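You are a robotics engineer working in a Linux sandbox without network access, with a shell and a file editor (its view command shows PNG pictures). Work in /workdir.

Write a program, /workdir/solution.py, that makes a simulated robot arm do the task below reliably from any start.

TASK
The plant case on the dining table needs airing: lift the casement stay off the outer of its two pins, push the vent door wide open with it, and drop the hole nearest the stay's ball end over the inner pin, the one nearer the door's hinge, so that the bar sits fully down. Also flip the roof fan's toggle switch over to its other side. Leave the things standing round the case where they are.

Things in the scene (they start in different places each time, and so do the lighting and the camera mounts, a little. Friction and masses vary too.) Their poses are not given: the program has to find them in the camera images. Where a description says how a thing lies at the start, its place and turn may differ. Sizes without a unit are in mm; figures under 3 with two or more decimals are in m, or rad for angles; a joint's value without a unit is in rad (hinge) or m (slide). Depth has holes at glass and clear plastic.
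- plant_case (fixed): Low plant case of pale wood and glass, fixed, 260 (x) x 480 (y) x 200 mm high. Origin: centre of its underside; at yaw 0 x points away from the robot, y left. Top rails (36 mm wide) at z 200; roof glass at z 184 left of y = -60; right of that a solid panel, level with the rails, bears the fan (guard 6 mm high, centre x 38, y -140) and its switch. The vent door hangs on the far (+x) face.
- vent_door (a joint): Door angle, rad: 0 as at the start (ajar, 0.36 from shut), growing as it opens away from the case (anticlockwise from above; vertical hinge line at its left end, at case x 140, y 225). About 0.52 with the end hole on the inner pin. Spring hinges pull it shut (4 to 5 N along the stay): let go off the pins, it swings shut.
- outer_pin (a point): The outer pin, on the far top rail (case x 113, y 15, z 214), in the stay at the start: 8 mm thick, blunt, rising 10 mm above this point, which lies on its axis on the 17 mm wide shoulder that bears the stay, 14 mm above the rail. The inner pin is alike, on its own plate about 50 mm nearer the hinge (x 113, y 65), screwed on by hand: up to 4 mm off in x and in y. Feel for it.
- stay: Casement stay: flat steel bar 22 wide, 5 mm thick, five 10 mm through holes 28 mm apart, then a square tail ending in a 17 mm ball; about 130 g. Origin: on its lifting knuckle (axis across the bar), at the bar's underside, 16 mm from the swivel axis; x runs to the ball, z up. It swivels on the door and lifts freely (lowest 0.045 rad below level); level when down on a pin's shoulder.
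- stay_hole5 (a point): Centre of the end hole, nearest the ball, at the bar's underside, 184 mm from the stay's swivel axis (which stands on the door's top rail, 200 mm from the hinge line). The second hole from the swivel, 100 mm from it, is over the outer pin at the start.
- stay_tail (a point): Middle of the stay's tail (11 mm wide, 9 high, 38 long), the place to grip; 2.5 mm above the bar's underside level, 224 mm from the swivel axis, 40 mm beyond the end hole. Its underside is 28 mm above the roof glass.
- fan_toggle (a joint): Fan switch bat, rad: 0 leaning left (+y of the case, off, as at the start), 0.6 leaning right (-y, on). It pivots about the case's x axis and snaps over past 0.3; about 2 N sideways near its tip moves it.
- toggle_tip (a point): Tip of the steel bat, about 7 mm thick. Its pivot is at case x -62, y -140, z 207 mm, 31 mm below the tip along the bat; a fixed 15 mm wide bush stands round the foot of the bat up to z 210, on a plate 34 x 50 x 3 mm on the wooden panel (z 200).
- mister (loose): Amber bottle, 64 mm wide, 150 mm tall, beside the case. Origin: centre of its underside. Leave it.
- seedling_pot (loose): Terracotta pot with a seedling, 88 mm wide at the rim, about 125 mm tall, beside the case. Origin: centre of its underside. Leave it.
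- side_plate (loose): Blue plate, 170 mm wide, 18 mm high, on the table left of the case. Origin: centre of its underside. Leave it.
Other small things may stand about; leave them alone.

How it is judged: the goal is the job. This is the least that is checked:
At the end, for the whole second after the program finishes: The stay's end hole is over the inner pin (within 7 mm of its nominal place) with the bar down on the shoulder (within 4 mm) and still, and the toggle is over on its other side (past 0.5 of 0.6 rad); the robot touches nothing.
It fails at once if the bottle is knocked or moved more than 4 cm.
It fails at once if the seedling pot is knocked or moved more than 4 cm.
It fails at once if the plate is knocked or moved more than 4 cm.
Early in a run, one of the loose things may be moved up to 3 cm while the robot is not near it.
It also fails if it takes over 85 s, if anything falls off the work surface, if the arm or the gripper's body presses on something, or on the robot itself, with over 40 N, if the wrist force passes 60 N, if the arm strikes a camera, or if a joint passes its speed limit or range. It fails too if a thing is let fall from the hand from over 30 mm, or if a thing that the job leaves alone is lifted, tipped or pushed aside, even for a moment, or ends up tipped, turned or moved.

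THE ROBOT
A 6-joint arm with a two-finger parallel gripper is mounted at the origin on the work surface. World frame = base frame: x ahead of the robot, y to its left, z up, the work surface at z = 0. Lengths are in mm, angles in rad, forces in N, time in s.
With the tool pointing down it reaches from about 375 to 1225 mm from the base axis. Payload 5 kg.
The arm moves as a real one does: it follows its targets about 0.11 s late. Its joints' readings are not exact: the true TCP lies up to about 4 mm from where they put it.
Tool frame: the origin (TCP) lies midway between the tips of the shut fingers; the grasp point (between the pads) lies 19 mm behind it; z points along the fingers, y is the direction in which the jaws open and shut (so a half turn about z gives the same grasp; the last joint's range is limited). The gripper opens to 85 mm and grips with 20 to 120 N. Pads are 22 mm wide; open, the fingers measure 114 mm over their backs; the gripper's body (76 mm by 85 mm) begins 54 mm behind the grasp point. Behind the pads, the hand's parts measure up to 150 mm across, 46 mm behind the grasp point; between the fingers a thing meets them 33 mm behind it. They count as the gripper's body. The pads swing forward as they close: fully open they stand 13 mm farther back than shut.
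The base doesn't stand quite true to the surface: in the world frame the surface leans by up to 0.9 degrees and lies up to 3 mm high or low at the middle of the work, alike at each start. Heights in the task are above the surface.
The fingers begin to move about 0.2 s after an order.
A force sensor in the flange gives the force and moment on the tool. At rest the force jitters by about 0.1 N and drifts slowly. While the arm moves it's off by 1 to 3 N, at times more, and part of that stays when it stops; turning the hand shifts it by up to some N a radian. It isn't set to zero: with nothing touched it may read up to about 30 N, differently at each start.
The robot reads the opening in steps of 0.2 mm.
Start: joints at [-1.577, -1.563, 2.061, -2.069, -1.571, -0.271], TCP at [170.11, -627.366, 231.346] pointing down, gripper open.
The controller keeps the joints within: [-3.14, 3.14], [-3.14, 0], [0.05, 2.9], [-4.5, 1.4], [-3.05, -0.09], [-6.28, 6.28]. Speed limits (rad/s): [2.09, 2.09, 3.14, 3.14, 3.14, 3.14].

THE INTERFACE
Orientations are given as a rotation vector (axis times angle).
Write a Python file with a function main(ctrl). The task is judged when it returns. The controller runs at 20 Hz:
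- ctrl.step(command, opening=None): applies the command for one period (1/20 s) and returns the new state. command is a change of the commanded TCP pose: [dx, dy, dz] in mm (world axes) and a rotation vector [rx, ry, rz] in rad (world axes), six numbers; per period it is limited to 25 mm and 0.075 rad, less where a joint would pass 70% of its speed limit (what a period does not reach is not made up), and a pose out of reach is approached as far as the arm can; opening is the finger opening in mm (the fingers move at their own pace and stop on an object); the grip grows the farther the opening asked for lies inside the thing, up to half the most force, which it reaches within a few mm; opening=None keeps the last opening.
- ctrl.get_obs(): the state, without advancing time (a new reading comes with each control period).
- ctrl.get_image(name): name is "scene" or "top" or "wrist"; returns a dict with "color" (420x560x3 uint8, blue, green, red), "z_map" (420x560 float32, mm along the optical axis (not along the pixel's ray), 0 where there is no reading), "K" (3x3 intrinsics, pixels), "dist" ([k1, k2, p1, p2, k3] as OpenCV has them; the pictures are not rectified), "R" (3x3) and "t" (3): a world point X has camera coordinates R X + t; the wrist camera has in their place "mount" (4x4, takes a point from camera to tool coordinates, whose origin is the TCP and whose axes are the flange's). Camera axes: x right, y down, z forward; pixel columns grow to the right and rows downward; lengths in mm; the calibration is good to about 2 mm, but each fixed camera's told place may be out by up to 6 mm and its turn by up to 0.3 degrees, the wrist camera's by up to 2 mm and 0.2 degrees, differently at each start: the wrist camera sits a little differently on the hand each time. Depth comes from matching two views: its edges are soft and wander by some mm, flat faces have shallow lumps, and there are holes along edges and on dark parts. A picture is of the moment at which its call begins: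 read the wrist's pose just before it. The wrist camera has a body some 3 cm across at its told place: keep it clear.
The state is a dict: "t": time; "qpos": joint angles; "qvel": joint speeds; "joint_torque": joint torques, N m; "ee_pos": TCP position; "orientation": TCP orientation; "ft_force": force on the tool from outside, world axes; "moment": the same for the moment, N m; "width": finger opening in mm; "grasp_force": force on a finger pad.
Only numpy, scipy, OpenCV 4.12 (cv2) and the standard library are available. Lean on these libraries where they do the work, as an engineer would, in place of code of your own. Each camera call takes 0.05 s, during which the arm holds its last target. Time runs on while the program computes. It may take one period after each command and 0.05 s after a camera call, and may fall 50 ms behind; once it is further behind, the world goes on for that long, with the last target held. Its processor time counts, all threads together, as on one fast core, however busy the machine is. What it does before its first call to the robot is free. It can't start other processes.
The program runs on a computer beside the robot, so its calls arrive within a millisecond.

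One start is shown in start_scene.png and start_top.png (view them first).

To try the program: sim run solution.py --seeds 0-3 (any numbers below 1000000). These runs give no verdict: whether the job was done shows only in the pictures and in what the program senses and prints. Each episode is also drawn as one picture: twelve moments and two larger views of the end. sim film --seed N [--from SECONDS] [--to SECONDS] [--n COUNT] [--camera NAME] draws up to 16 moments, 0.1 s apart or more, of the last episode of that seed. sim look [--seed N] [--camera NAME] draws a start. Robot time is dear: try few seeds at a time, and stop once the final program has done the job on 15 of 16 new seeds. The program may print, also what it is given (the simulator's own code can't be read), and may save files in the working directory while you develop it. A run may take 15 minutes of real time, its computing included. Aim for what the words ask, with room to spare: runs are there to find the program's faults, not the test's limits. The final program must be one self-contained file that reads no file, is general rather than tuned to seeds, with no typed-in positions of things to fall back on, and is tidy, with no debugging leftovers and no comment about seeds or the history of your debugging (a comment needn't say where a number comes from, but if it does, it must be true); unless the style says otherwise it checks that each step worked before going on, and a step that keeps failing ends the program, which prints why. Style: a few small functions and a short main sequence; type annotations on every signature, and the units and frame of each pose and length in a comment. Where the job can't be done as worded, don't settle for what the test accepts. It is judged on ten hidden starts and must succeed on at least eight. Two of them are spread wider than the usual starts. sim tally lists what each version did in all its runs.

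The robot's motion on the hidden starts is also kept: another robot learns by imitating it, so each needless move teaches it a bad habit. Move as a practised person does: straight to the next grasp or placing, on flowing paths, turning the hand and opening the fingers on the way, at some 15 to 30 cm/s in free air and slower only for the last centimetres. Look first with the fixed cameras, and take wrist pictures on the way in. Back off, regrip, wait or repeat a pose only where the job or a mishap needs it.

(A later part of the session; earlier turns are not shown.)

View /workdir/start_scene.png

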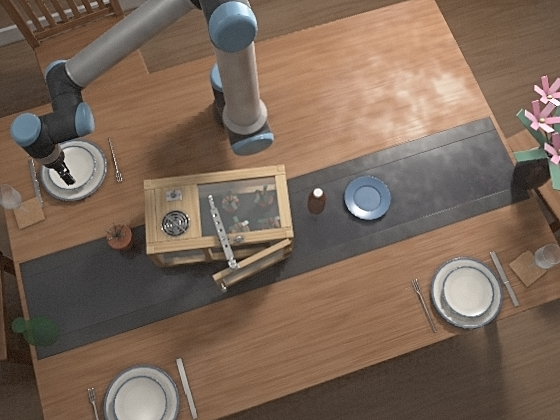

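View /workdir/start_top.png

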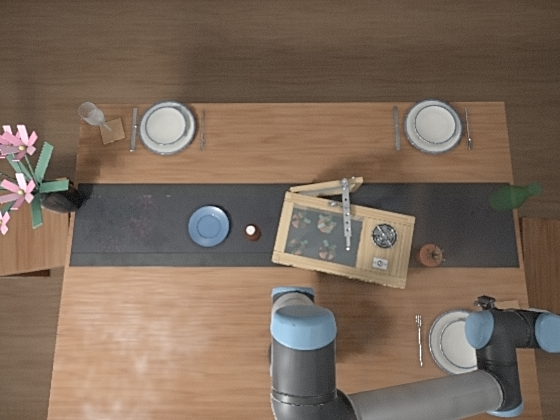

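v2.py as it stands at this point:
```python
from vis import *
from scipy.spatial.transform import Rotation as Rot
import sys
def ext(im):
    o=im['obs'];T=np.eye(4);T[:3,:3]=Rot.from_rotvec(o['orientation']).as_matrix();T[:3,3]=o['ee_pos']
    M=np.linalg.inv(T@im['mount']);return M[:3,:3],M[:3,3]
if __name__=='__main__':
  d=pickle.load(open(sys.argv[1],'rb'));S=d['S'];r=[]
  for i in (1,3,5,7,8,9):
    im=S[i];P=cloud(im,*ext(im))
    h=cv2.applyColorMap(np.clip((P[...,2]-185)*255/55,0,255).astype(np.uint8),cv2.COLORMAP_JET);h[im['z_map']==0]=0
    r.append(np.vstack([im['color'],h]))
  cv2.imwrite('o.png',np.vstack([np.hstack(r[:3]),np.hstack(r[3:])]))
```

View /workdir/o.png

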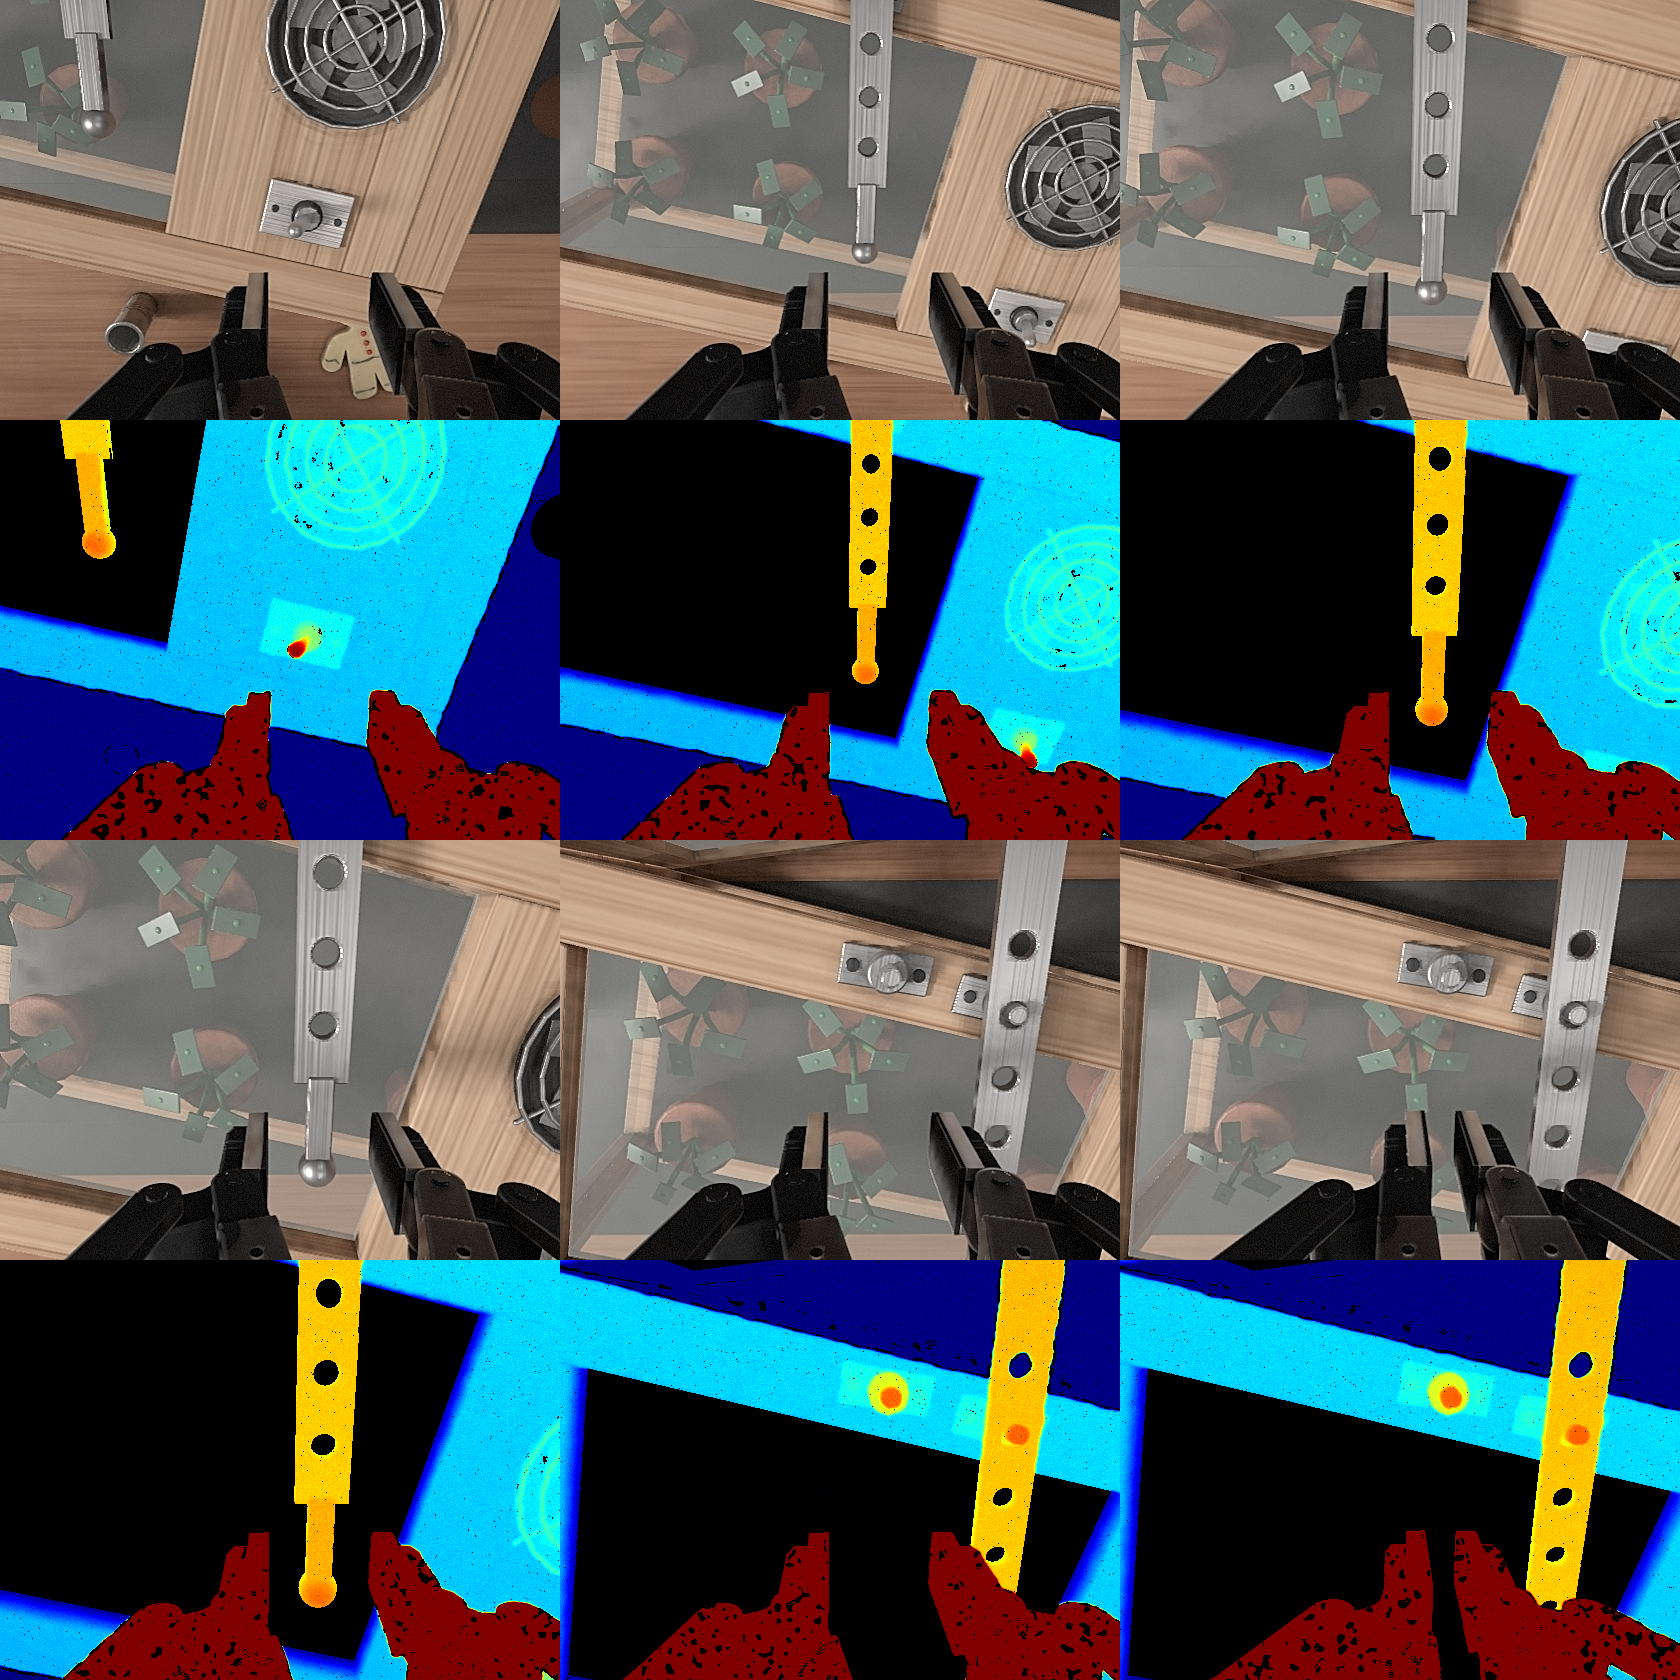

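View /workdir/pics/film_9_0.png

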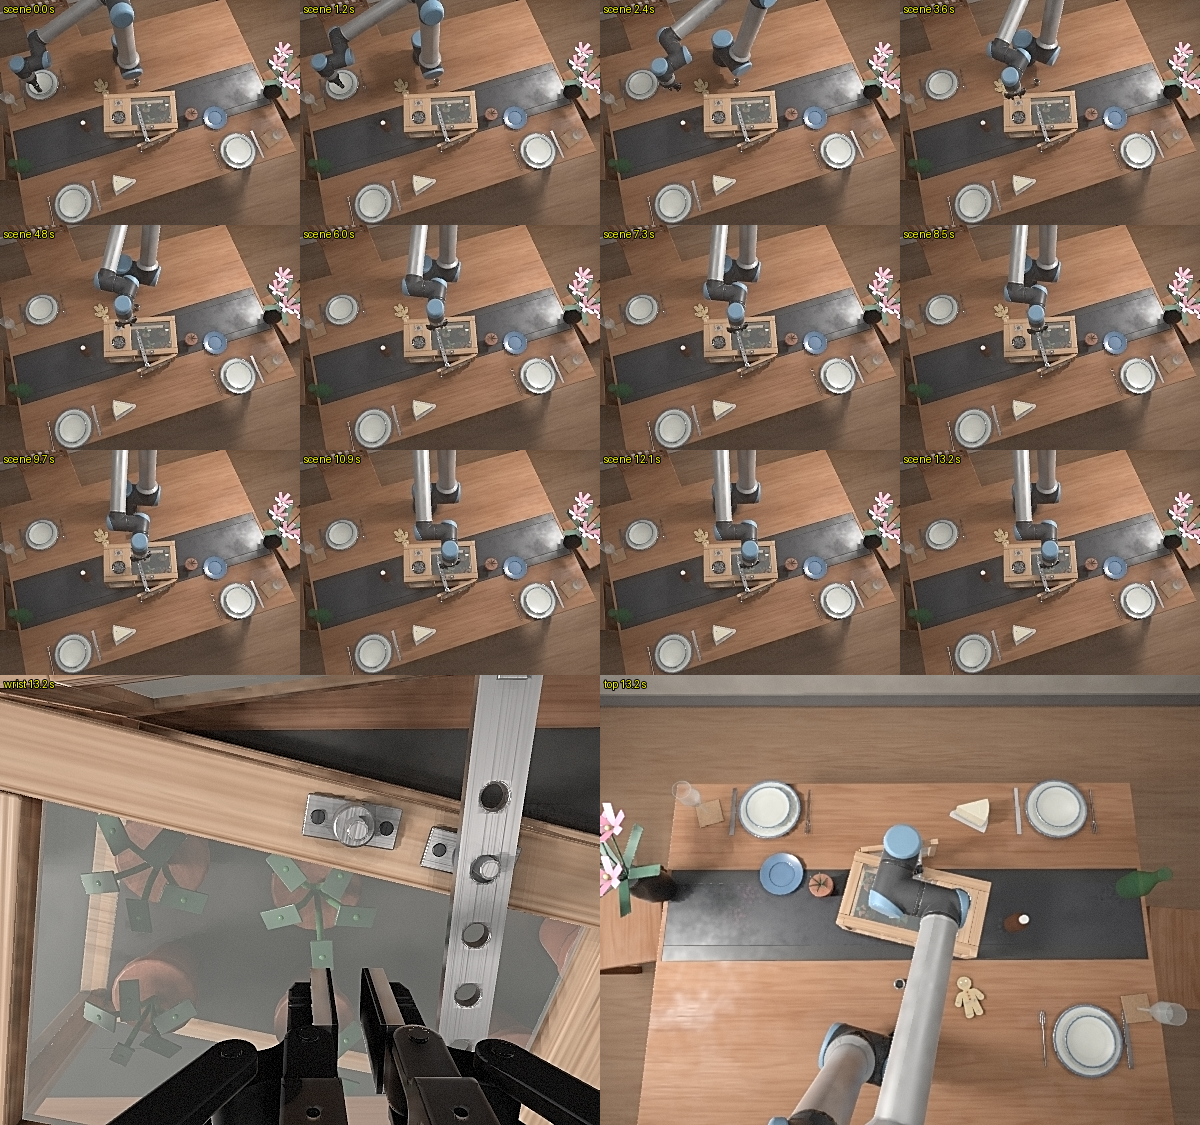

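```bash
cd /workdir; cat > a1.py <<'E'
from v2 import *
from scipy import ndimage as ndi
np.set_printoptions(precision=2,suppress=True,linewidth=160)
crops=[]
for f in sorted(glob.glob('d/e*.pkl')):
  d=pickle.load(open(f,'rb'));x,y,yaw=d['case'];C=Rot.from_euler('z',yaw).as_matrix();print(f)
  for i,im in enumerate(d['S']):
    R,t=ext(im);P=(cloud(im,R,t)-[x,y,0])@C;ok=im['z_map']>0
    eye=(-R.T@t-[x,y,0])@C
    im1=dict(im,z_map=np.ones((420,560)));D=(cloud(im1,R,t)-[x,y,0])@C-eye
    m=ok&(abs(P[...,2]-200)<6)
    for k in range(4):
        A=np.c_[P[m][:,:2],np.ones(m.sum())];c=np.linalg.lstsq(A,P[m][:,2],rcond=None)[0]
        h=P[...,2]-P[...,:2]@c[:2]-c[2];m=ok&(abs(h)<1.5)
    bar=ok&(abs(h-19)<3)&(P[...,1]>-60)
    bz=np.median(h[bar])
    def onp(mask,hh):
        dd=D[mask];n=np.r_[-c[:2],1];s=(c[2]+hh-eye@n)/(dd@n);return eye+dd*s[:,None]
    lab,n=ndi.label(ndi.binary_opening(~ok,iterations=2));H=[]
    for j in range(1,n+1):
        k=lab==j
        if 100<k.sum()<1200 and bar[ndi.binary_dilation(k,iterations=4)&~k].mean()>.5:H.append(onp(k,16.5).mean(0)[:2])
    print(i,'plane',c*[1000,1000,1],'sd %.2f bar %.2f'%(h[m].std(),bz),np.ravel(H),end=' ')
    if len(H)==3:v=H[0]-H[2];print('ang %.4f'%np.arctan2(v[1],v[0]),end=' ')
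    for nm,q,lo in(('pin',(113,65),21.5),('outer',(113,15),22),('tog',(-62,-131),33)):
        k=ok&(np.linalg.norm(P[...,:2]-q,axis=-1)<14)&(h>lo)&(h<45)
        if k.sum()>20:print(nm,P[k].mean(0),'%.1f'%np.percentile(h[k],80),k.sum(),end=' ')
    print()
    if i in(7,8):
        hh=cv2.applyColorMap(np.clip((h)*255/26,0,255).astype(np.uint8),cv2.COLORMAP_JET);hh[~ok]=0
        sl=np.s_[80:240,270:400] if i==7 else np.s_[70:230,270:400]
        col=im['color'].copy()
        mk=(~ok if i==7 else (h>21.5)&ok)
        big=cv2.resize(col[sl],None,fx=3.5,fy=3.5,interpolation=cv2.INTER_CUBIC);mb=cv2.resize(mk[sl].astype(np.uint8),None,fx=3.5,fy=3.5,interpolation=cv2.INTER_NEAREST_EXACT)
        cv2.drawContours(big,[k for k in cv2.findContours(mb,cv2.RETR_LIST,cv2.CHAIN_APPROX_NONE)[0] if len(k)>60],-1,(0,0,255))
        crops.append(big)
cv2.imwrite('o.png',np.vstack([np.hstack(crops[::2]),np.hstack(crops[1::2])]))
E
python3 a1.py
```

View /workdir/o.png

```text
d/e497.pkl
0 plane [  5.27  -6.7  202.02] sd 0.66 bar 19.90 [] tog [ -63.03 -141.96  238.22] 36.7 124 
1 plane [  5.36  -6.59 202.08] sd 0.65 bar 19.69 [] tog [ -63.14 -142.06  238.2 ] 36.5 118 
2 plane [  4.45  -7.78 202.27] sd 0.66 bar 19.14 [ 82.42  -1.7   55.2   -8.04  27.93 -14.39] ang 0.2288 tog [ -62.88 -140.19  238.29] 36.2 87 
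3 plane [  4.32  -7.88 202.26] sd 0.66 bar 19.16 [ 82.4   -1.65  55.19  -8.01  28.02 -14.38] ang 0.2300 tog [ -63.16 -140.18  238.48] 36.4 91 
4 plane [  4.22  -8.13 202.23] sd 0.64 bar 19.16 [ 82.5   -1.39  55.36  -7.94  28.18 -14.3 ] ang 0.2333 
5 plane [  4.18  -8.25 202.2 ] sd 0.64 bar 19.16 [ 82.44  -1.42  55.36  -7.93  28.18 -14.34] ang 0.2337 
6 plane [  4.04  -8.15 202.13] sd 0.61 bar 19.17 [ 82.67  -1.24  55.52  -7.86  28.28 -14.25] ang 0.2348 
7 plane [  4.08  -8.19 202.12] sd 0.62 bar 19.16 [ 82.66  -1.28  55.49  -7.89  28.28 -14.22] ang 0.2337 
8 plane [  7.98  -7.3  202.11] sd 0.63 bar 18.96 [82.85 -0.83 55.58 -7.24] pin [109.87  55.33 226.41] 24.6 289 outer [111.5    6.18 226.65] 24.4 308 
9 plane [  7.8   -7.23 202.12] sd 0.64 bar 18.96 [82.85 -0.84 55.58 -7.25] pin [110.02  55.27 226.45] 24.6 296 outer [111.4    6.19 226.64] 24.4 321 
d/e507.pkl
0 plane [  9.39  -6.01 201.88] sd 0.66 bar 19.32 [] tog [ -71.93 -138.05  237.48] 36.2 88 
1 plane [  9.62  -6.06 201.94] sd 0.66 bar 19.35 [] tog [ -71.8  -138.05  237.37] 36.3 94 
2 plane [  8.28  -7.14 202.18] sd 0.66 bar 19.06 [ 74.15   0.24  46.91  -5.89  19.67 -11.95] ang 0.2201 tog [ -69.93 -135.62  238.87] 37.8 59 
3 plane [  8.38  -7.18 202.27] sd 0.66 bar 19.04 [ 74.2    0.21  46.93  -5.8   19.63 -11.97] ang 0.2196 tog [ -70.24 -135.86  238.6 ] 36.7 62 
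4 plane [  8.09  -7.64 202.15] sd 0.64 bar 19.12 [ 74.26   0.46  47.02  -5.65  19.79 -11.71] ang 0.2197 
5 plane [  8.08  -7.49 202.14] sd 0.64 bar 19.12 [ 74.24   0.46  47.03  -5.57  19.73 -11.71] ang 0.2195 
6 plane [  7.96  -7.95 202.03] sd 0.63 bar 19.15 [ 74.22   0.69  47.07  -5.45  19.83 -11.55] ang 0.2212 
7 plane [  7.91  -7.94 202.02] sd 0.63 bar 19.15 [ 74.2    0.68  47.06  -5.47  19.81 -11.52] ang 0.2206 
8 plane [ 15.07  -6.63 201.7 ] sd 0.63 bar 18.89 [74.29  1.46 46.9  -4.64] pin [104.38  59.37 226.77] 24.6 292 outer [103.7    8.65 226.91] 24.4 233 
9 plane [ 13.46  -6.78 201.88] sd 0.63 bar 18.91 [74.31  1.49 46.96 -4.61] pin [104.45  59.37 226.75] 24.6 292 outer [103.51   8.69 226.87] 24.3 225 
d/e532.pkl
0 plane [  7.96  -1.7  202.97] sd 0.66 bar 19.64 [] tog [ -67.93 -137.5   238.1 ] 36.6 146 
1 plane [  8.34  -1.69 203.06] sd 0.65 bar 19.57 [] tog [ -68.16 -137.23  238.14] 36.5 138 
2 plane [  7.93  -2.3  202.94] sd 0.67 bar 18.99 [ 78.38   2.26  51.13  -3.9   23.9  -10.08] ang 0.2227 tog [ -66.71 -135.12  238.8 ] 37.1 85 
3 plane [  7.92  -2.38 203.02] sd 0.66 bar 19.02 [ 78.35   2.39  51.03  -3.85  23.82 -10.04] ang 0.2242 tog [ -67.59 -135.13  238.5 ] 36.6 103 
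4 plane [  7.79  -2.43 202.96] sd 0.64 bar 19.01 [ 78.47   2.36  51.25  -3.81  23.97 -10.  ] ang 0.2229 
5 plane [  7.7   -2.4  202.95] sd 0.64 bar 19.03 [ 78.49   2.36  51.3   -3.8   24.04 -10.08] ang 0.2246 
6 plane [  7.73  -2.23 202.88] sd 0.62 bar 19.07 [ 78.49   2.51  51.35  -3.79  24.14 -10.  ] ang 0.2263 
7 plane [  7.68  -2.28 202.86] sd 0.62 bar 19.07 [ 78.47   2.54  51.37  -3.78  24.18 -10.01] ang 0.2271 
8 plane [ 22.54  -2.47 201.56] sd 0.65 bar 18.57 [78.57  3.09 51.12 -3.38] pin [110.    62.62 227.56] 24.3 313 outer [107.35   9.73 227.67] 24.4 320 
9 plane [ 16.69  -2.38 202.18] sd 0.64 bar 18.69 [78.62  3.18 51.26 -3.22 24.94 -9.97] ang 0.2403 pin [110.06  62.69 227.56] 24.4 333 outer [107.22   9.69 227.64] 24.4 331
```

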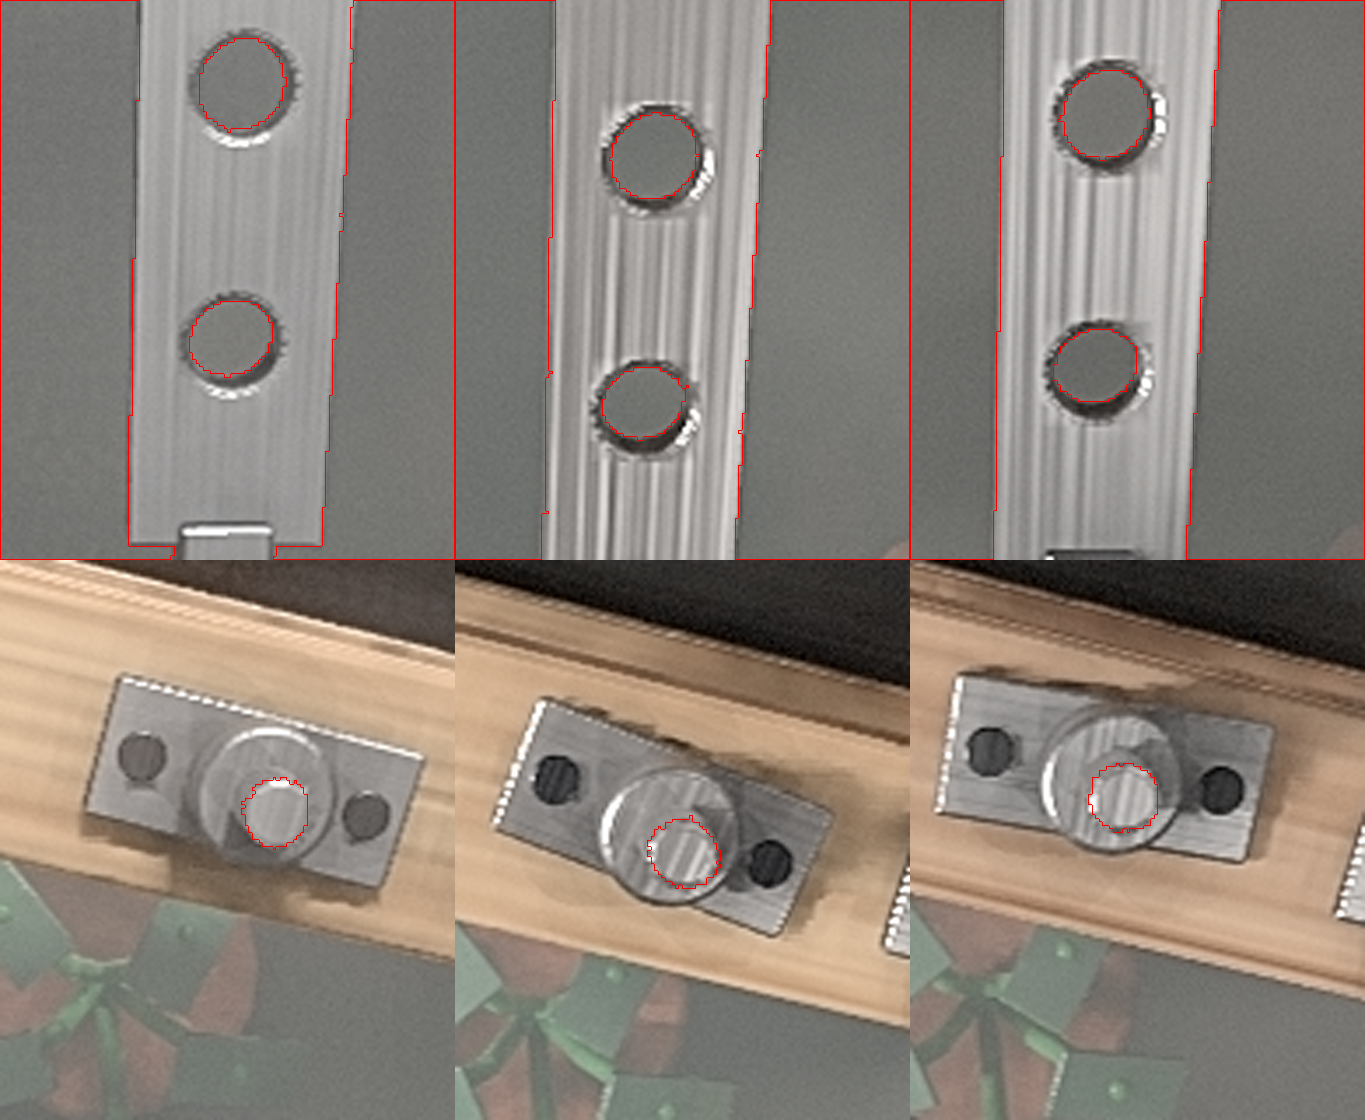

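```bash
cd /workdir; cat > a2.py <<'E'
from v2 import *
np.set_printoptions(precision=2,suppress=True,linewidth=160)
ims=[]
for f in sorted(glob.glob('d/e*.pkl')):
  d=pickle.load(open(f,'rb'))
  for i in (1,3,5,9):
    im=d['S'][i];M=np.linalg.inv(im['mount']);P=cloud(im,M[:3,:3],M[:3,3])[im['z_map']>0]
    P=P[(P[:,2]<3)&(P[:,2]>-70)]
    out=[]
    for z0,z1 in((-8,3),(-20,-8),(-35,-20)):
        Q=P[(P[:,2]>z0)&(P[:,2]<z1)&(Q0:=abs(P[:,0])<16)]
        L,Rr=Q[Q[:,1]<0,1],Q[Q[:,1]>0,1]
        out+=[*np.percentile(L,[2,98]),*np.percentile(Rr,[2,98])]
    print(f,i,im['obs']['width'],np.array(out),'zmax %.1f'%np.percentile(P[:,2],99.8))
    if i in(3,9):
        g=np.zeros((450,800,3),np.uint8);P=P[abs(P[:,1])<65]
        g[((P[:,2]+70)*6).astype(int),(P[:,1]*6+400).astype(int)]=cv2.applyColorMap(np.clip(P[:,0]*6+128,0,255).astype(np.uint8)[:,None],2)[:,0];g[:,400]=90;g[420]=90;ims.append(g)
cv2.imwrite('o.png',np.vstack([np.hstack(ims[k:k+2]) for k in (0,2,4)]))
E
python3 a2.py; python3 -c "from scipy.spatial.transform import RigidTransform"
```

View /workdir/o.png

```text
d/e497.pkl 1 35.964000000000006 [-36.16 -18.94  16.67  41.47 -32.93 -19.1   16.44  32.52 -43.7  -18.9   16.23  35.22] zmax -1.8
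d/e497.pkl 3 35.964000000000006 [-36.87 -18.96  16.72  33.4  -34.25 -18.91  16.41  31.49 -35.85 -18.83  16.37  31.82] zmax -2.2
d/e497.pkl 5 35.964000000000006 [-25.22 -18.87  16.62  39.68 -32.18 -18.83  16.35  38.01 -35.87 -18.86  16.42  42.26] zmax -4.0
d/e497.pkl 9 11.1 [-12.99  -6.59   4.11  10.88 -19.72  -6.75   4.24  17.81 -19.82  -6.73   4.26  25.6 ] zmax -5.2
d/e507.pkl 1 35.964000000000006 [-35.08 -17.68  18.06  39.52 -31.83 -17.69  17.83  38.04 -44.22 -17.58  17.87  34.4 ] zmax -1.1
d/e507.pkl 3 35.964000000000006 [-35.02 -17.43  18.18  36.52 -32.25 -17.29  17.86  33.26 -47.62 -17.47  17.91  38.1 ] zmax -2.3
d/e507.pkl 5 35.964000000000006 [-23.82 -17.47  17.94  40.51 -30.72 -17.26  17.7   37.71 -35.01 -17.36  17.96  36.99] zmax -3.2
d/e507.pkl 9 11.1 [-14.35  -5.11   5.89  15.37 -18.    -5.09   5.85  18.93 -18.22  -5.1    5.79  19.22] zmax -4.6
d/e532.pkl 1 35.964000000000006 [-32.67 -17.14  18.55  42.76 -33.28 -17.3   18.35  33.97 -51.21 -17.22  18.43  33.19] zmax 0.3
d/e532.pkl 3 35.964000000000006 [-32.73 -17.09  18.65  41.87 -31.27 -16.96  18.26  34.59 -43.86 -17.18  18.45  41.39] zmax -3.1
d/e532.pkl 5 35.964000000000006 [-23.56 -17.06  18.64  44.37 -30.56 -16.94  18.21  36.34 -32.98 -16.87  18.54  37.16] zmax -3.0
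d/e532.pkl 9 11.1 [-14.73  -4.64   5.89  13.05 -17.63  -4.72   6.07  19.31 -17.82  -4.7    6.23  19.77] zmax -5.7
```

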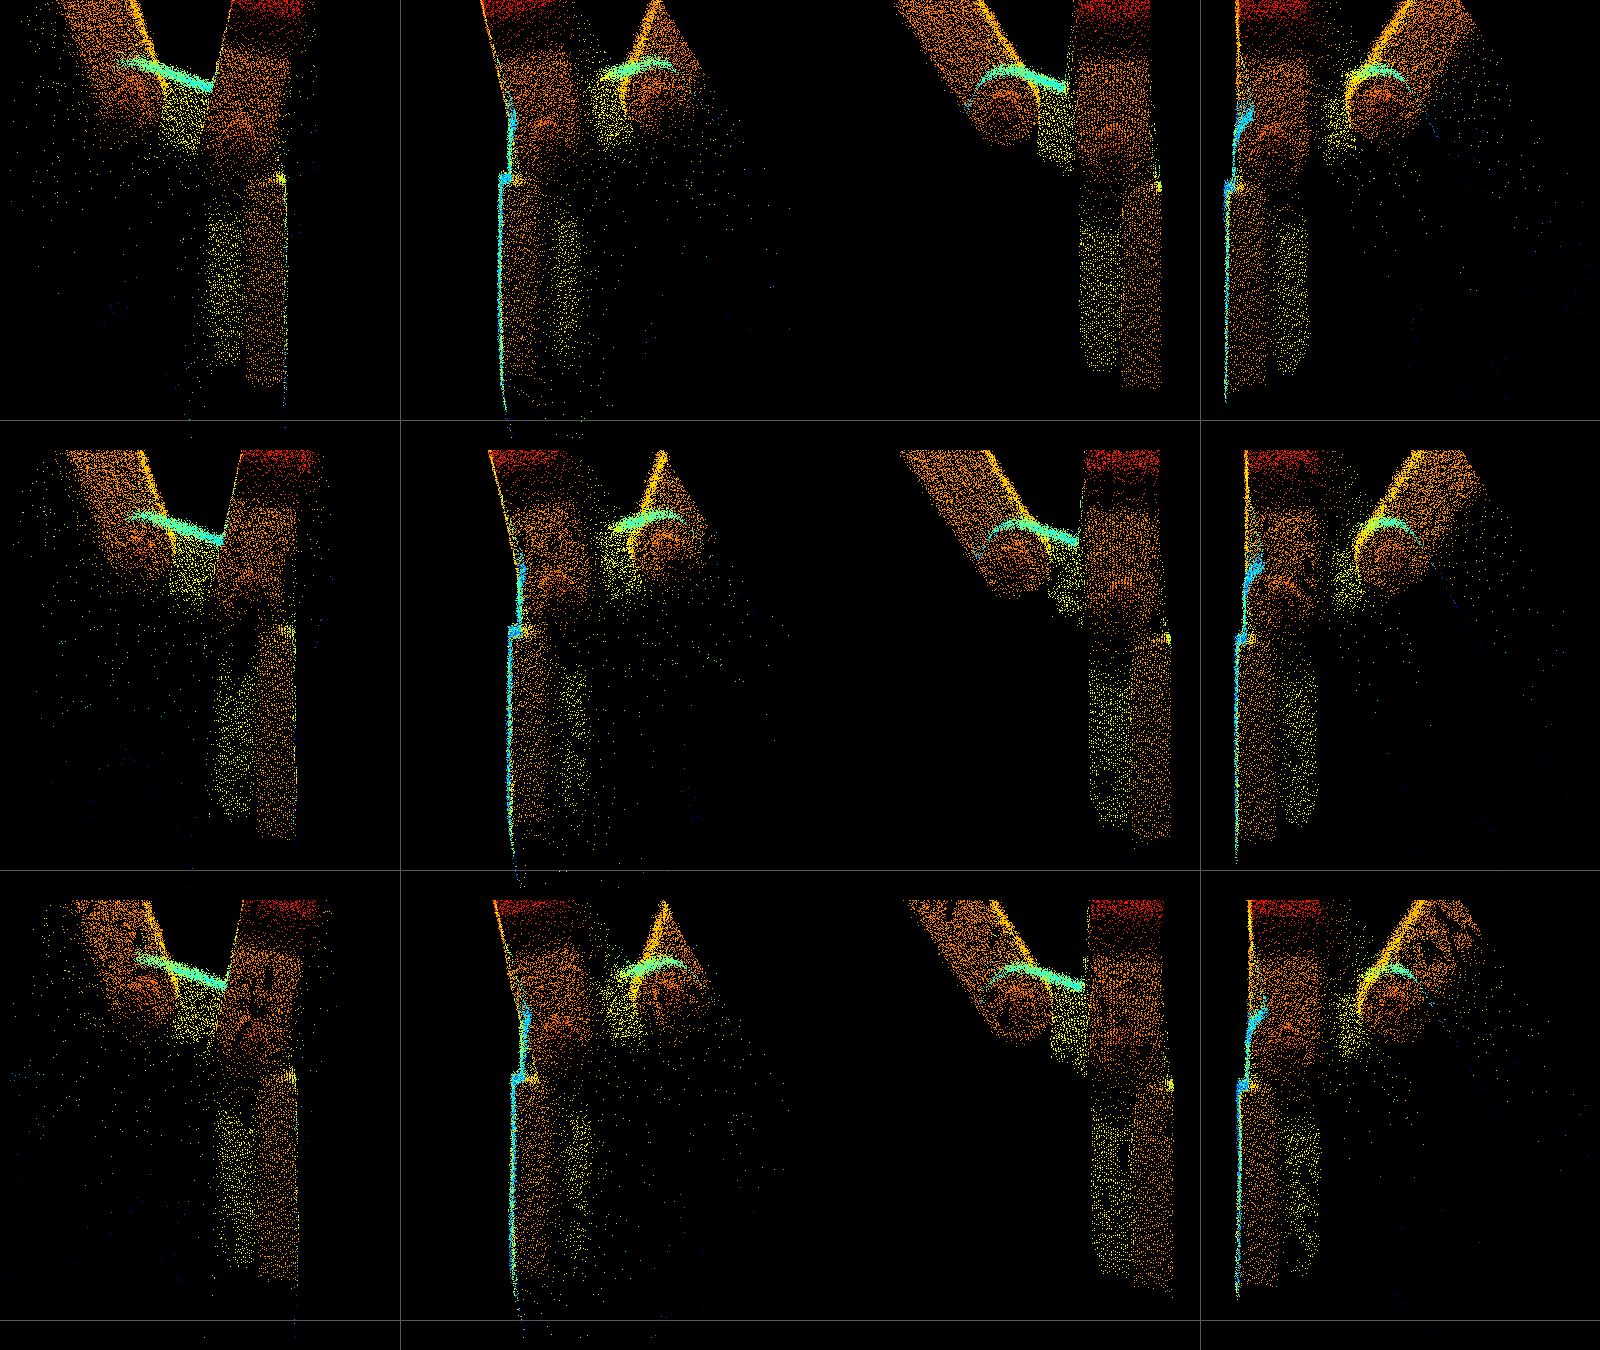

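```bash
cd /workdir; cat > solution.py <<'E'
"""Move the plant case's stay from the outer to the inner pin, then flip the fan switch.

Lengths are in mm, angles in rad, forces in N, times in s. Frames:
  world  the robot's base frame
  case   origin under the case's centre, x toward the door, y left, z up
  bar    origin in the stay's end hole at the underside, x toward the swivel, z up
  tool   origin at the TCP, z along the fingers, y across the jaws
A pose named `a` takes points from frame a to the world, unless its comment says otherwise.
"""
from dataclasses import dataclass
from typing import Any, Callable

import cv2
import numpy as np
from scipy import ndimage
from scipy.interpolate import BPoly
from scipy.spatial.transform import RigidTransform as Pose
from scipy.spatial.transform import Rotation

Array = np.ndarray

# The case (mm, case frame).
ROOF_Z = 200.0
HINGE = np.array([140.0, 225.0])
OUTER_PIN = np.array([113.0, 15.0, 214.0])  # on the shoulder
INNER_PIN = np.array([113.0, 65.0, 214.0])  # on the shoulder, nominal
PIN_HEIGHT = 10.0
TOGGLE_PIVOT = np.array([-62.0, -140.0, 207.0])

# The stay (mm).
HINGE_TO_SWIVEL = 200.0
SWIVEL_TO_KNUCKLE = 16.0
KNUCKLE_TO_END_HOLE = 168.0
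SWIVEL_TO_START_HOLE = 100.0
START_HOLE_TO_END_HOLE = 84.0
HOLE_PLAY = 1.0  # radial, of a hole round a pin
BAR_THICKNESS = 5.0

# The hand.
DT = 0.05  # s, one control period
OPEN, SHUT = 32.0, 5.0  # mm, openings round the tail or bat, and to grip the tail
TAIL_WIDTH = 11.0  # mm
FAST, CARRY, CREEP = 280.0, 150.0, 12.0  # mm/s
ACCEL = 600.0  # mm/s^2
TOUCH, JAM = 4.0, 25.0  # N, a contact sought and one that ends the job
DOWNWARD = Rotation.from_euler("x", np.pi)
TAIL_GRIP = Pose.from_components([-40.0, 0.0, -10.0], DOWNWARD)  # tool to bar frame
UP = np.array([0.0, 0.0, 1.0])


class StepFailed(Exception):
    """A step of the job did not work."""


def require(ok: bool, why: str) -> None:
    if not ok:
        raise StepFailed(why)


def pose_at(xyz: Any, yaw: float = 0.0, pitch: float = 0.0) -> Pose:
    """Pose with its origin at xyz (mm), turned about z and then about its own y."""
    return Pose.from_components(xyz, Rotation.from_euler("ZY", [yaw, pitch]))


# ---------------------------------------------------------------- the linkage

def swivel_at(point: Array, distance: float) -> Array:
    """Where the door puts the swivel when that is `distance` from `point` (xy, mm, case frame)."""
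    span = point[:2] - HINGE
    d = np.linalg.norm(span)
    angle = np.arctan2(span[1], span[0]) + np.arccos(
        (d**2 + HINGE_TO_SWIVEL**2 - distance**2) / (2 * d * HINGE_TO_SWIVEL))
    return HINGE + HINGE_TO_SWIVEL * np.array([np.cos(angle), np.sin(angle)])


def bar_in_case(hole: Array) -> Pose:
    """Bar-to-case pose that the linkage takes with the end hole at `hole` (mm, case frame)."""
    lift = np.arcsin((hole[2] - OUTER_PIN[2]) / KNUCKLE_TO_END_HOLE)
    dx, dy = swivel_at(hole, SWIVEL_TO_KNUCKLE + KNUCKLE_TO_END_HOLE * np.cos(lift)) - hole[:2]
    return pose_at(hole, np.arctan2(dy, dx), lift)


def start_bar() -> Pose:
    """Bar-to-case pose at the start, the door's spring pressing the hole against the outer pin."""
    along = np.append(swivel_at(OUTER_PIN, SWIVEL_TO_START_HOLE - HOLE_PLAY) - OUTER_PIN[:2], 0.0)
    along /= np.linalg.norm(along)
    return bar_in_case(OUTER_PIN - (START_HOLE_TO_END_HOLE + HOLE_PLAY) * along)


START_BAR = start_bar()


# ---------------------------------------------------------------- seeing

@dataclass
class View:
    """A depth picture and the pose of the camera that took it."""
    rays: Array  # HxWx3, camera frame, at unit depth
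    depth: Array  # HxW, mm, NaN where there is no reading
    camera: Pose

    def points(self, frame: Pose) -> Array:
        """HxWx3 surface points (mm) in `frame`."""
        matrix = (frame.inv() * self.camera).as_matrix()
        return (self.rays * self.depth[..., None]) @ matrix[:3, :3].T + matrix[:3, 3]

    def centre_on_level(self, mask: Array, frame: Pose, z: float) -> Array:
        """Centre (mm, in `frame`) of the masked pixels cast onto that frame's level z."""
        camera = frame.inv() * self.camera
        rays = camera.rotation.apply(self.rays[mask])
        return camera.translation + np.mean(rays / rays[:, 2:], axis=0) * (z - camera.translation[2])


def make_view(image: dict, camera: Pose) -> View:
    (fx, _, cx), (_, fy, cy), _ = image["K"]
    height, width = image["z_map"].shape
    u, v = cv2.initInverseRectificationMap(
        image["K"], image["dist"], np.eye(3), image["K"], (width, height), cv2.CV_32FC1)
    rays = np.dstack([(u - cx) / fx, (v - cy) / fy, np.ones_like(u)])
    return View(rays, np.where(image["z_map"] > 0, image["z_map"], np.nan), camera)


def fixed_view(ctrl: Any, name: str) -> View:
    image = ctrl.get_image(name)
    return make_view(image, Pose.from_components(image["t"], Rotation.from_matrix(image["R"])).inv())


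def roof_template(yaw: float, cell: float) -> Array:
    """Plan of the roof, rows along world x, `cell` mm a pixel: 1 on wood, -1 on glass and round it."""
    half = round(300 / cell)
    gx, gy = np.mgrid[-half:half + 1, -half:half + 1] * cell
    x, y = gx * np.cos(yaw) + gy * np.sin(yaw), gy * np.cos(yaw) - gx * np.sin(yaw)
    glass = (abs(x) < 94) & (y > -60) & (y < 204)
    wood = (abs(x) < 130) & (abs(y) < 240) & ~glass
    return (2.0 * wood - ((abs(x) < 150) & (abs(y) < 260))).astype(np.float32)


def find_case(views: list[View]) -> Pose:
    """Rough pose of the case, from the outline of what stands at roof height."""
    cell, corner, size = 6.0, np.array([0.0, -800.0]), np.array([220, 266])  # world plan: mm, mm, cells
    points = np.concatenate([view.points(Pose.identity()).reshape(-1, 3) for view in views])
    points = points[abs(points[:, 2] - ROOF_Z) < 20]
    counts = np.histogram2d(*points[:, :2].T, bins=size, range=np.c_[corner, corner + size * cell])[0]
    plan = np.where(counts > 0, 1, -1).astype(np.float32)

    def match(yaw: float) -> tuple[float, float, Array]:
        template = roof_template(yaw, cell)
        _, score, _, (column, row) = cv2.minMaxLoc(cv2.matchTemplate(plan, template, cv2.TM_CCORR))
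        return score / abs(template).sum(), yaw, corner + (np.array([row, column]) + len(template) / 2) * cell

    _, rough, _ = max(map(match, np.arange(-1.2, 1.21, 0.1)))
    score, yaw, centre = max(map(match, rough + np.arange(-0.06, 0.061, 0.015)))
    require(score > 0.5, "the fixed cameras do not show the case")
    return pose_at([*centre, 0.0], yaw)


def fit_plane(points: Array) -> Array:
    """(a, b, c) of the near-level plane z = a x + b y + c (mm) that most of the points lie on."""
    require(len(points) > 300, "the wrist camera does not show the surface it looks for")
    basis = np.c_[points[:, :2], np.ones(len(points))]
    plane = np.array([0.0, 0.0, np.median(points[:, 2])])
    for band in (4.0, 2.0, 1.5):
        near = abs(basis @ plane - points[:, 2]) < band
        plane = np.linalg.lstsq(basis[near], points[near, 2], rcond=None)[0]
    return plane


def level_on(plane: Array, z: float) -> Pose:
    """The small tilt and shift that lay the level z (mm) onto a fitted plane."""
    tilt = Rotation.from_rotvec([plane[1], -plane[0], 0.0])
    return Pose.from_components([0.0, 0.0, plane[2]], tilt) * pose_at(-z * UP)


def find_bar(view: View, guess: Pose) -> Pose:
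    """Pose of the bar, from its top face, its centre line and its last hole; `guess` is near it."""
    points = view.points(guess)
    x, y, z = np.moveaxis(points, -1, 0)
    strip = (abs(y) < 32) & (x > -25) & (x < 90) & (abs(z - BAR_THICKNESS) < 7)
    guess = guess * level_on(fit_plane(points[strip]), BAR_THICKNESS)
    x, y, z = np.moveaxis(view.points(guess), -1, 0)
    steel = ndimage.binary_closing((abs(y) < 36) & (abs(z - BAR_THICKNESS) < 5), iterations=2)
    labels, _ = ndimage.label(~steel)
    areas = np.bincount(labels.ravel()) * (np.nanmedian(view.depth[steel]) * np.ptp(view.rays[0, :2, 0]))**2
    holes = [view.centre_on_level(labels == label, guess, BAR_THICKNESS / 2)
             for label in np.flatnonzero((areas > 35) & (areas < 100))]
    holes = [hole for hole in holes if np.hypot(*hole[:2]) < 30]
    require(len(holes) > 0, "the wrist camera does not show the stay's end hole")
    hole = min(holes, key=lambda centre: centre[0])
    body = steel & (abs(x - hole[0]) < 50) & (abs(y - hole[1]) < 15)
    return guess * pose_at([*hole[:2], 0.0], np.arctan(np.polyfit(x[body], y[body], 1)[0]))


def refine_case(view: View, case: Pose) -> Pose:
    """Pose of the case: its lean and height from the roof, its place and turn from the resting stay."""
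    points = view.points(case)[::3, ::3]
    case = case * level_on(fit_plane(points[abs(points[..., 2] - ROOF_Z) < 10]), ROOF_Z)
    seen = case.inv() * find_bar(view, case * START_BAR)
    require(abs(seen.translation[2] - OUTER_PIN[2]) < 3, "the stay is not lying on the outer pin")
    flat = pose_at([*seen.translation[:2], OUTER_PIN[2]], seen.rotation.as_euler("ZYX")[0])
    return case * flat * START_BAR.inv()


def find_inner_pin(view: View, case: Pose) -> Array:
    """The inner pin's axis at shoulder height (mm, case frame), from its top face."""
    x, y, z = np.moveaxis(view.points(case) - INNER_PIN, -1, 0)
    labels, count = ndimage.label((np.hypot(x, y) < 13) & (abs(z - PIN_HEIGHT) < 2.5))
    require(count > 0, "the wrist camera does not show the inner pin")
    top = labels == 1 + np.argmax(np.bincount(labels.ravel())[1:])
    require(top.sum() > 100, "the wrist camera shows too little of the inner pin")
    height = INNER_PIN[2] + np.median(z[top])
    return view.centre_on_level(ndimage.binary_fill_holes(top), case, height) * [1, 1, 0] + INNER_PIN * UP


def bar_rests_on(view: View, case: Pose, pin: Array) -> bool:
    """Whether the bar lies at shoulder height round `pin` (mm, case frame)."""
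    x, y, z = np.moveaxis(view.points(case) - pin, -1, 0)
    ring = (abs(np.hypot(x, y) - 8.5) < 1.5) & (z < 20)
    return ring.sum() > 50 and abs(np.median(z[ring]) - BAR_THICKNESS) < 1.5


def toggle_is_on(view: View, case: Pose) -> bool:
    """Whether the bat's tip leans toward the case's -y."""
    x, y, z = np.moveaxis(view.points(case) - TOGGLE_PIVOT, -1, 0)
    tip = (abs(x) < 10) & (abs(y) < 20) & (z > 23) & (z < 38)
    require(tip.sum() > 15, "the wrist camera does not show the toggle")
    return np.median(y[tip]) < -5


def jaw_centre(view: View, tool: Pose) -> float:
    """Tool y (mm) at which the picture puts the middle between the open pads; truly it is 0."""
    x, y, z = np.moveaxis(view.points(tool), -1, 0)
    pads = y[(abs(x) < 16) & (z > -35) & (z < -12)]
    require(min((pads < 0).sum(), (pads > 0).sum()) > 100, "the wrist camera does not show the pads")
    return (np.percentile(pads[pads < 0], 98) + np.percentile(pads[pads > 0], 2)) / 2


# ---------------------------------------------------------------- moving

def sweep(controls: list[Array], speed: float, start: float = 0.0, end: float = 0.0) -> Array:
    """Points (mm), one a period, along a Bezier curve: at most `speed`, from `start` to `end` mm/s."""
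    u = np.linspace(0.0, 1.0, 400)
    curve = BPoly(np.array(controls)[:, None], [0.0, 1.0])
    steps = np.linalg.norm(np.diff(curve(u), axis=0), axis=1) + 1e-9
    s = np.cumsum(steps) - steps / 2
    v = np.sqrt(np.minimum(start**2 + 2 * ACCEL * s, end**2 + 2 * ACCEL * (steps.sum() - s)))
    t = np.append(0.0, np.cumsum(steps / np.minimum(v, speed)))
    return curve(np.interp(np.linspace(0.0, t[-1], max(1, round(t[-1] / DT)) + 1)[1:], t, u))


class Arm:
    """The arm, with its commanded pose and a watch on the wrist force."""

    def __init__(self, ctrl: Any) -> None:
        self.ctrl = ctrl
        self.state = ctrl.get_obs()
        self.target = self.tool()
        self.velocity = np.zeros(3)  # of the target, mm/s, world
        self.rest_force = self.state["ft_force"]  # N, world: the reading with nothing touched
        self.camera_shift = 0.0  # mm along tool y, the correction to the wrist camera's mount

    def tool(self) -> Pose:
        self.state = self.ctrl.get_obs()
        return Pose.from_components(self.state["ee_pos"], Rotation.from_rotvec(self.state["orientation"]))

    def step(self, target: Pose, opening: float | None = None) -> None:
        shift = target.translation - self.target.translation
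        turn = (target.rotation * self.target.rotation.inv()).as_rotvec()
        self.state = self.ctrl.step(np.r_[shift, turn], opening)
        self.target, self.velocity = target, shift / DT
        require(np.linalg.norm(self.state["ft_force"] - self.rest_force) < JAM, "the hand has met something")

    def glide(self, via: list[Array], goal: Pose, speed: float, end: float = 0.0,
              opening: float | None = None) -> None:
        """Flow on to `goal`, drawn toward the points `via` (mm, world), turning on the way."""
        here, rotation = self.target.translation, self.target.rotation
        points = sweep([here, *via, goal.translation], speed, np.linalg.norm(self.velocity), end)
        turn = (goal.rotation * rotation.inv()).as_rotvec()
        for point, u in zip(points, np.arange(1, len(points) + 1) / len(points)):
            self.step(Pose.from_components(point, Rotation.from_rotvec(turn * u * u * (3 - 2 * u)) * rotation),
                      opening)

    def set_fingers(self, opening: float, done: Callable[[dict], bool]) -> bool:
        """Hold still and work the fingers until the state is `done`; False if that never comes."""
        for _ in range(round(2.0 / DT)):
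            self.step(self.target, opening)
            if done(self.state):
                return True
        return False

    def look(self, calibrate: bool = False) -> tuple[View, Pose]:
        """A wrist picture and the tool's pose at that moment; the open pads can calibrate it."""
        tool = self.tool()
        image = self.ctrl.get_image("wrist")
        mount = Pose.from_matrix(image["mount"])
        view = make_view(image, tool * mount)
        if calibrate:
            self.camera_shift = -jaw_centre(view, tool)
        view.camera = tool * pose_at([0.0, self.camera_shift, 0.0]) * mount
        return view, tool


@dataclass
class HeldStay:
    """The stay in the hand, steered by its end hole so that the hand follows the linkage."""
    arm: Arm
    case: Pose
    grip: Pose  # tool to bar frame

    def hole(self, tool: Pose) -> Array:
        """The end hole (mm, case frame) with the hand at `tool`."""
        return (self.case.inv() * tool * self.grip.inv()).translation

    def step(self, hole: Array) -> None:
        self.arm.step(self.case * bar_in_case(hole) * self.grip)

    def glide(self, controls: list[Array], speed: float, end: float = 0.0) -> None:
        """Carry the end hole along a curve with these control points (mm, case frame)."""
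        for hole in sweep([self.hole(self.arm.target), *controls], speed, np.linalg.norm(self.arm.velocity), end):
            self.step(hole)


# ---------------------------------------------------------------- the job

def grip_stay(arm: Arm, case: Pose) -> HeldStay:
    """Fly in over the tail, take the case's exact pose on the way down, and grip."""
    above = case * START_BAR * pose_at(85 * UP) * TAIL_GRIP
    start = arm.target.translation
    arm.glide([start + [40, 40, 130], above.translation + 110 * UP], above, FAST, end=120.0, opening=OPEN)
    case = refine_case(arm.look(calibrate=True)[0], case)
    goal = case * START_BAR * TAIL_GRIP
    arm.glide([goal.translation + 60 * UP, goal.translation + 45 * UP], goal, 120.0)
    gripped = arm.set_fingers(SHUT, lambda state: state["grasp_force"] > 20)
    require(gripped and abs(arm.state["width"] - TAIL_WIDTH) < 2.5, "the fingers did not close on the tail")
    return HeldStay(arm, case, TAIL_GRIP)


def open_door(stay: HeldStay) -> Array:
    """Lift the stay off and push it out, looking on the way. Returns the inner pin (mm, case frame)."""
    clear = START_BAR.apply([1.6, 0.0, 22.0])
    stay.glide([clear - 20 * UP, clear], 50.0, end=50.0)
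    beside = bar_in_case(INNER_PIN).apply([-26.0, -25.0, 20.0])
    stay.glide([clear + 16 * UP, beside + [-25, -18, 6], beside], CARRY, end=80.0)
    view, tool = stay.arm.look()
    expected = tool * stay.grip.inv()
    slip = (expected.inv() * find_bar(view, expected)).translation
    require(np.linalg.norm(slip) < 8, "the stay has slipped in the fingers")
    stay.grip = pose_at(-slip) * stay.grip
    return find_inner_pin(view, stay.case)


def lower_to_touch(stay: HeldStay, spot: Array) -> float:
    """Lower the end hole over `spot` (mm, case frame) until borne. Returns its height (mm) above it."""
    arm = stay.arm
    free = arm.state["ft_force"][2]
    for height in np.arange(stay.hole(arm.target)[2] - spot[2], -4.0, -CREEP * DT)[1:]:
        stay.step(spot + height * UP)
        if arm.state["ft_force"][2] - free > TOUCH:
            touch = stay.hole(arm.tool())[2] - spot[2]
            stay.step(spot + touch * UP)
            return touch
    raise StepFailed("the stay met neither the inner pin nor its shoulder")


def seat_stay(stay: HeldStay, pin: Array) -> None:
    """Drop the end hole over `pin` (mm, case frame), feeling round it if the bar lands on its top."""
    rings = [(0.0, 1), (1.4, 6), (2.8, 12)]  # radius in mm, number of tries
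    spots = [pin + [radius * np.cos(a), radius * np.sin(a), 0.0]
             for radius, count in rings for a in np.arange(count) * 2 * np.pi / count]
    for spot in spots:
        stay.glide([spot + 18 * UP, spot + 17 * UP, spot + 14 * UP], 80.0, end=CREEP)
        if lower_to_touch(stay, spot) < 2.5:
            return
    raise StepFailed("the end hole would not go over the inner pin")


def release_stay(arm: Arm, case: Pose, pin: Array) -> None:
    """Let go, rise, and see that the bar has stayed down on `pin` (mm, case frame)."""
    require(arm.set_fingers(OPEN, lambda state: state["width"] > TAIL_WIDTH + 6), "the fingers did not open")
    arm.glide([], pose_at(28 * UP) * arm.target, CARRY, end=CARRY)
    require(bar_rests_on(arm.look()[0], case, pin), "the stay did not stay down on the inner pin")


def flip_toggle(arm: Arm, case: Pose) -> None:
    """Straddle the bat, push it past its middle with the left pad, rise and look."""
    def hand(pad_y: float, height: float) -> Pose:
        """Tool pose for the left pad's face at this offset from the pivot (mm, case y and z)."""
        return case * Pose.from_components(TOGGLE_PIVOT + [0.0, pad_y - OPEN / 2, height], DOWNWARD)

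    for push in (0.0, -1.5, -3.0):
        arm.glide([arm.target.translation + 40 * UP, hand(23, 85).translation], hand(23, 34), FAST, end=70.0)
        arm.glide([hand(23, 19).translation, hand(21, 19).translation, hand(12, 19).translation], hand(push, 19), 50.0)
        arm.glide([hand(push + 3, 30).translation], hand(push + 3, 90), CARRY)
        if toggle_is_on(arm.look()[0], case):
            return
    raise StepFailed("the toggle would not snap over")


def main(ctrl: Any) -> None:
    try:
        arm = Arm(ctrl)
        stay = grip_stay(arm, find_case([fixed_view(ctrl, name) for name in ("top", "scene")]))
        pin = open_door(stay)
        seat_stay(stay, pin)
        release_stay(arm, stay.case, pin)
        flip_toggle(arm, stay.case)
        print("Done: the stay is on the inner pin and the fan is switched on.")
    except StepFailed as failure:
        print(f"Stopped: {failure}.")
E
cat > dbg.py <<'E'
import pickle,numpy as np,sys,types,os
m=types.ModuleType('sol');sys.modules['sol']=m
exec(compile(open('/workdir/solution.py').read(),'solution.py','exec'),m.__dict__)
np.set_printoptions(precision=2,suppress=True,linewidth=170)
class C:
    def __init__(s,c):s.c=c;s.log=[];s.ims=[];s.ph='start'
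    def get_obs(s):return s.c.get_obs()
    def step(s,cmd,op=None):
        o=s.c.step(cmd,op);s.log.append((s.ph,np.array(cmd),op,o));return o
    def get_image(s,n):
        o=s.c.get_obs();im=s.c.get_image(n);s.ims.append(dict(im,obs=o,name=n));return im
def main(ctrl):
    c=C(ctrl);res={}
    def wrap(n,show):
        f=getattr(m,n)
        def g(*a,**k):
            if not show:c.ph=n
            r=f(*a,**k)
            if show:
                v=np.r_[r.translation,r.rotation.as_euler('ZYX')*1000] if isinstance(r,m.Pose) else r
                if n=='find_bar':
                    q=a[1].inv()*r;v=np.r_[q.translation,q.rotation.as_euler('ZYX')*1000]
                res[n]=v;print('%5.2f'%(c.log[-1][3]['t'] if c.log else 0),n,np.round(v,2))
            return r
        setattr(m,n,g)
    for n in 'find_case jaw_centre find_bar refine_case find_inner_pin lower_to_touch bar_rests_on toggle_is_on'.split():wrap(n,1)
    for n in 'grip_stay open_door seat_stay release_stay flip_toggle'.split():wrap(n,0)
    if os.path.exists('/workdir/bias.txt'):
        b=np.loadtxt('/workdir/bias.txt');f=m.find_inner_pin;m.find_inner_pin=lambda *a:f(*a)+b
    try:m.main(c)
    finally:
        name='r%d_%d'%tuple(res.get('find_case',[0,0])[:2]);print(name)
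        pickle.dump(dict(log=c.log,ims=c.ims,res=res),open('/workdir/d/%s.pkl'%name,'wb'))
E
cat > tr.py <<'E'
import pickle,sys,numpy as np
from scipy.spatial.transform import Rotation as R
np.set_printoptions(precision=1,suppress=True,linewidth=170,formatter={'float':'{:7.1f}'.format})
d=pickle.load(open('d/%s.pkl'%sys.argv[1],'rb'));c=d['res']['refine_case'];C=R.from_euler('ZYX',c[3:]/1000).inv();f0=d['log'][0][3]['ft_force'];m0=d['log'][0][3]['moment']
t0=float(sys.argv[2]);t1=float(sys.argv[3]) if len(sys.argv)>3 else 99
for ph,cmd,op,o in d['log']:
    if t0<=o['t']<=t1:print('%5.2f'%o['t'],ph[:5],C.apply(o['ee_pos']-c[:3]),'v%4.0f'%(np.linalg.norm(cmd[:3])*20),'F',C.apply(o['ft_force']-f0),'Mz%5.2f w%.1f g%.0f'%((o['moment']-m0)[2],o['width'],o['grasp_force']))
E
sim run dbg.py --seeds 0
```

```text
seed 0: ran (8.6 s)
  peaks (forces smoothed over 0.04 s; joint_speed as a share of its limit): {'wrist_N': 22.14, 'joint_speed': 0.3}
  printed:
     0.00 find_case [ 525.  -29.    0. -245.    0.    0.]
     3.00 jaw_centre 0.7
     3.00 find_bar [ 0.03 -1.85 -0.1  -1.6   1.44  2.36]
     3.00 refine_case [ 526.29  -31.76    2.8  -246.59   -7.32   -3.13]
     5.35 find_bar [ 0.43 -0.21  0.04  1.6  -4.62  2.45]
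     5.35 find_inner_pin [116.43  68.69 214.  ]
    Stopped: the hand has met something.
    r525_-29
seed 0 drawn, picture: /workdir/pics/film_10_0.png
1 run
```

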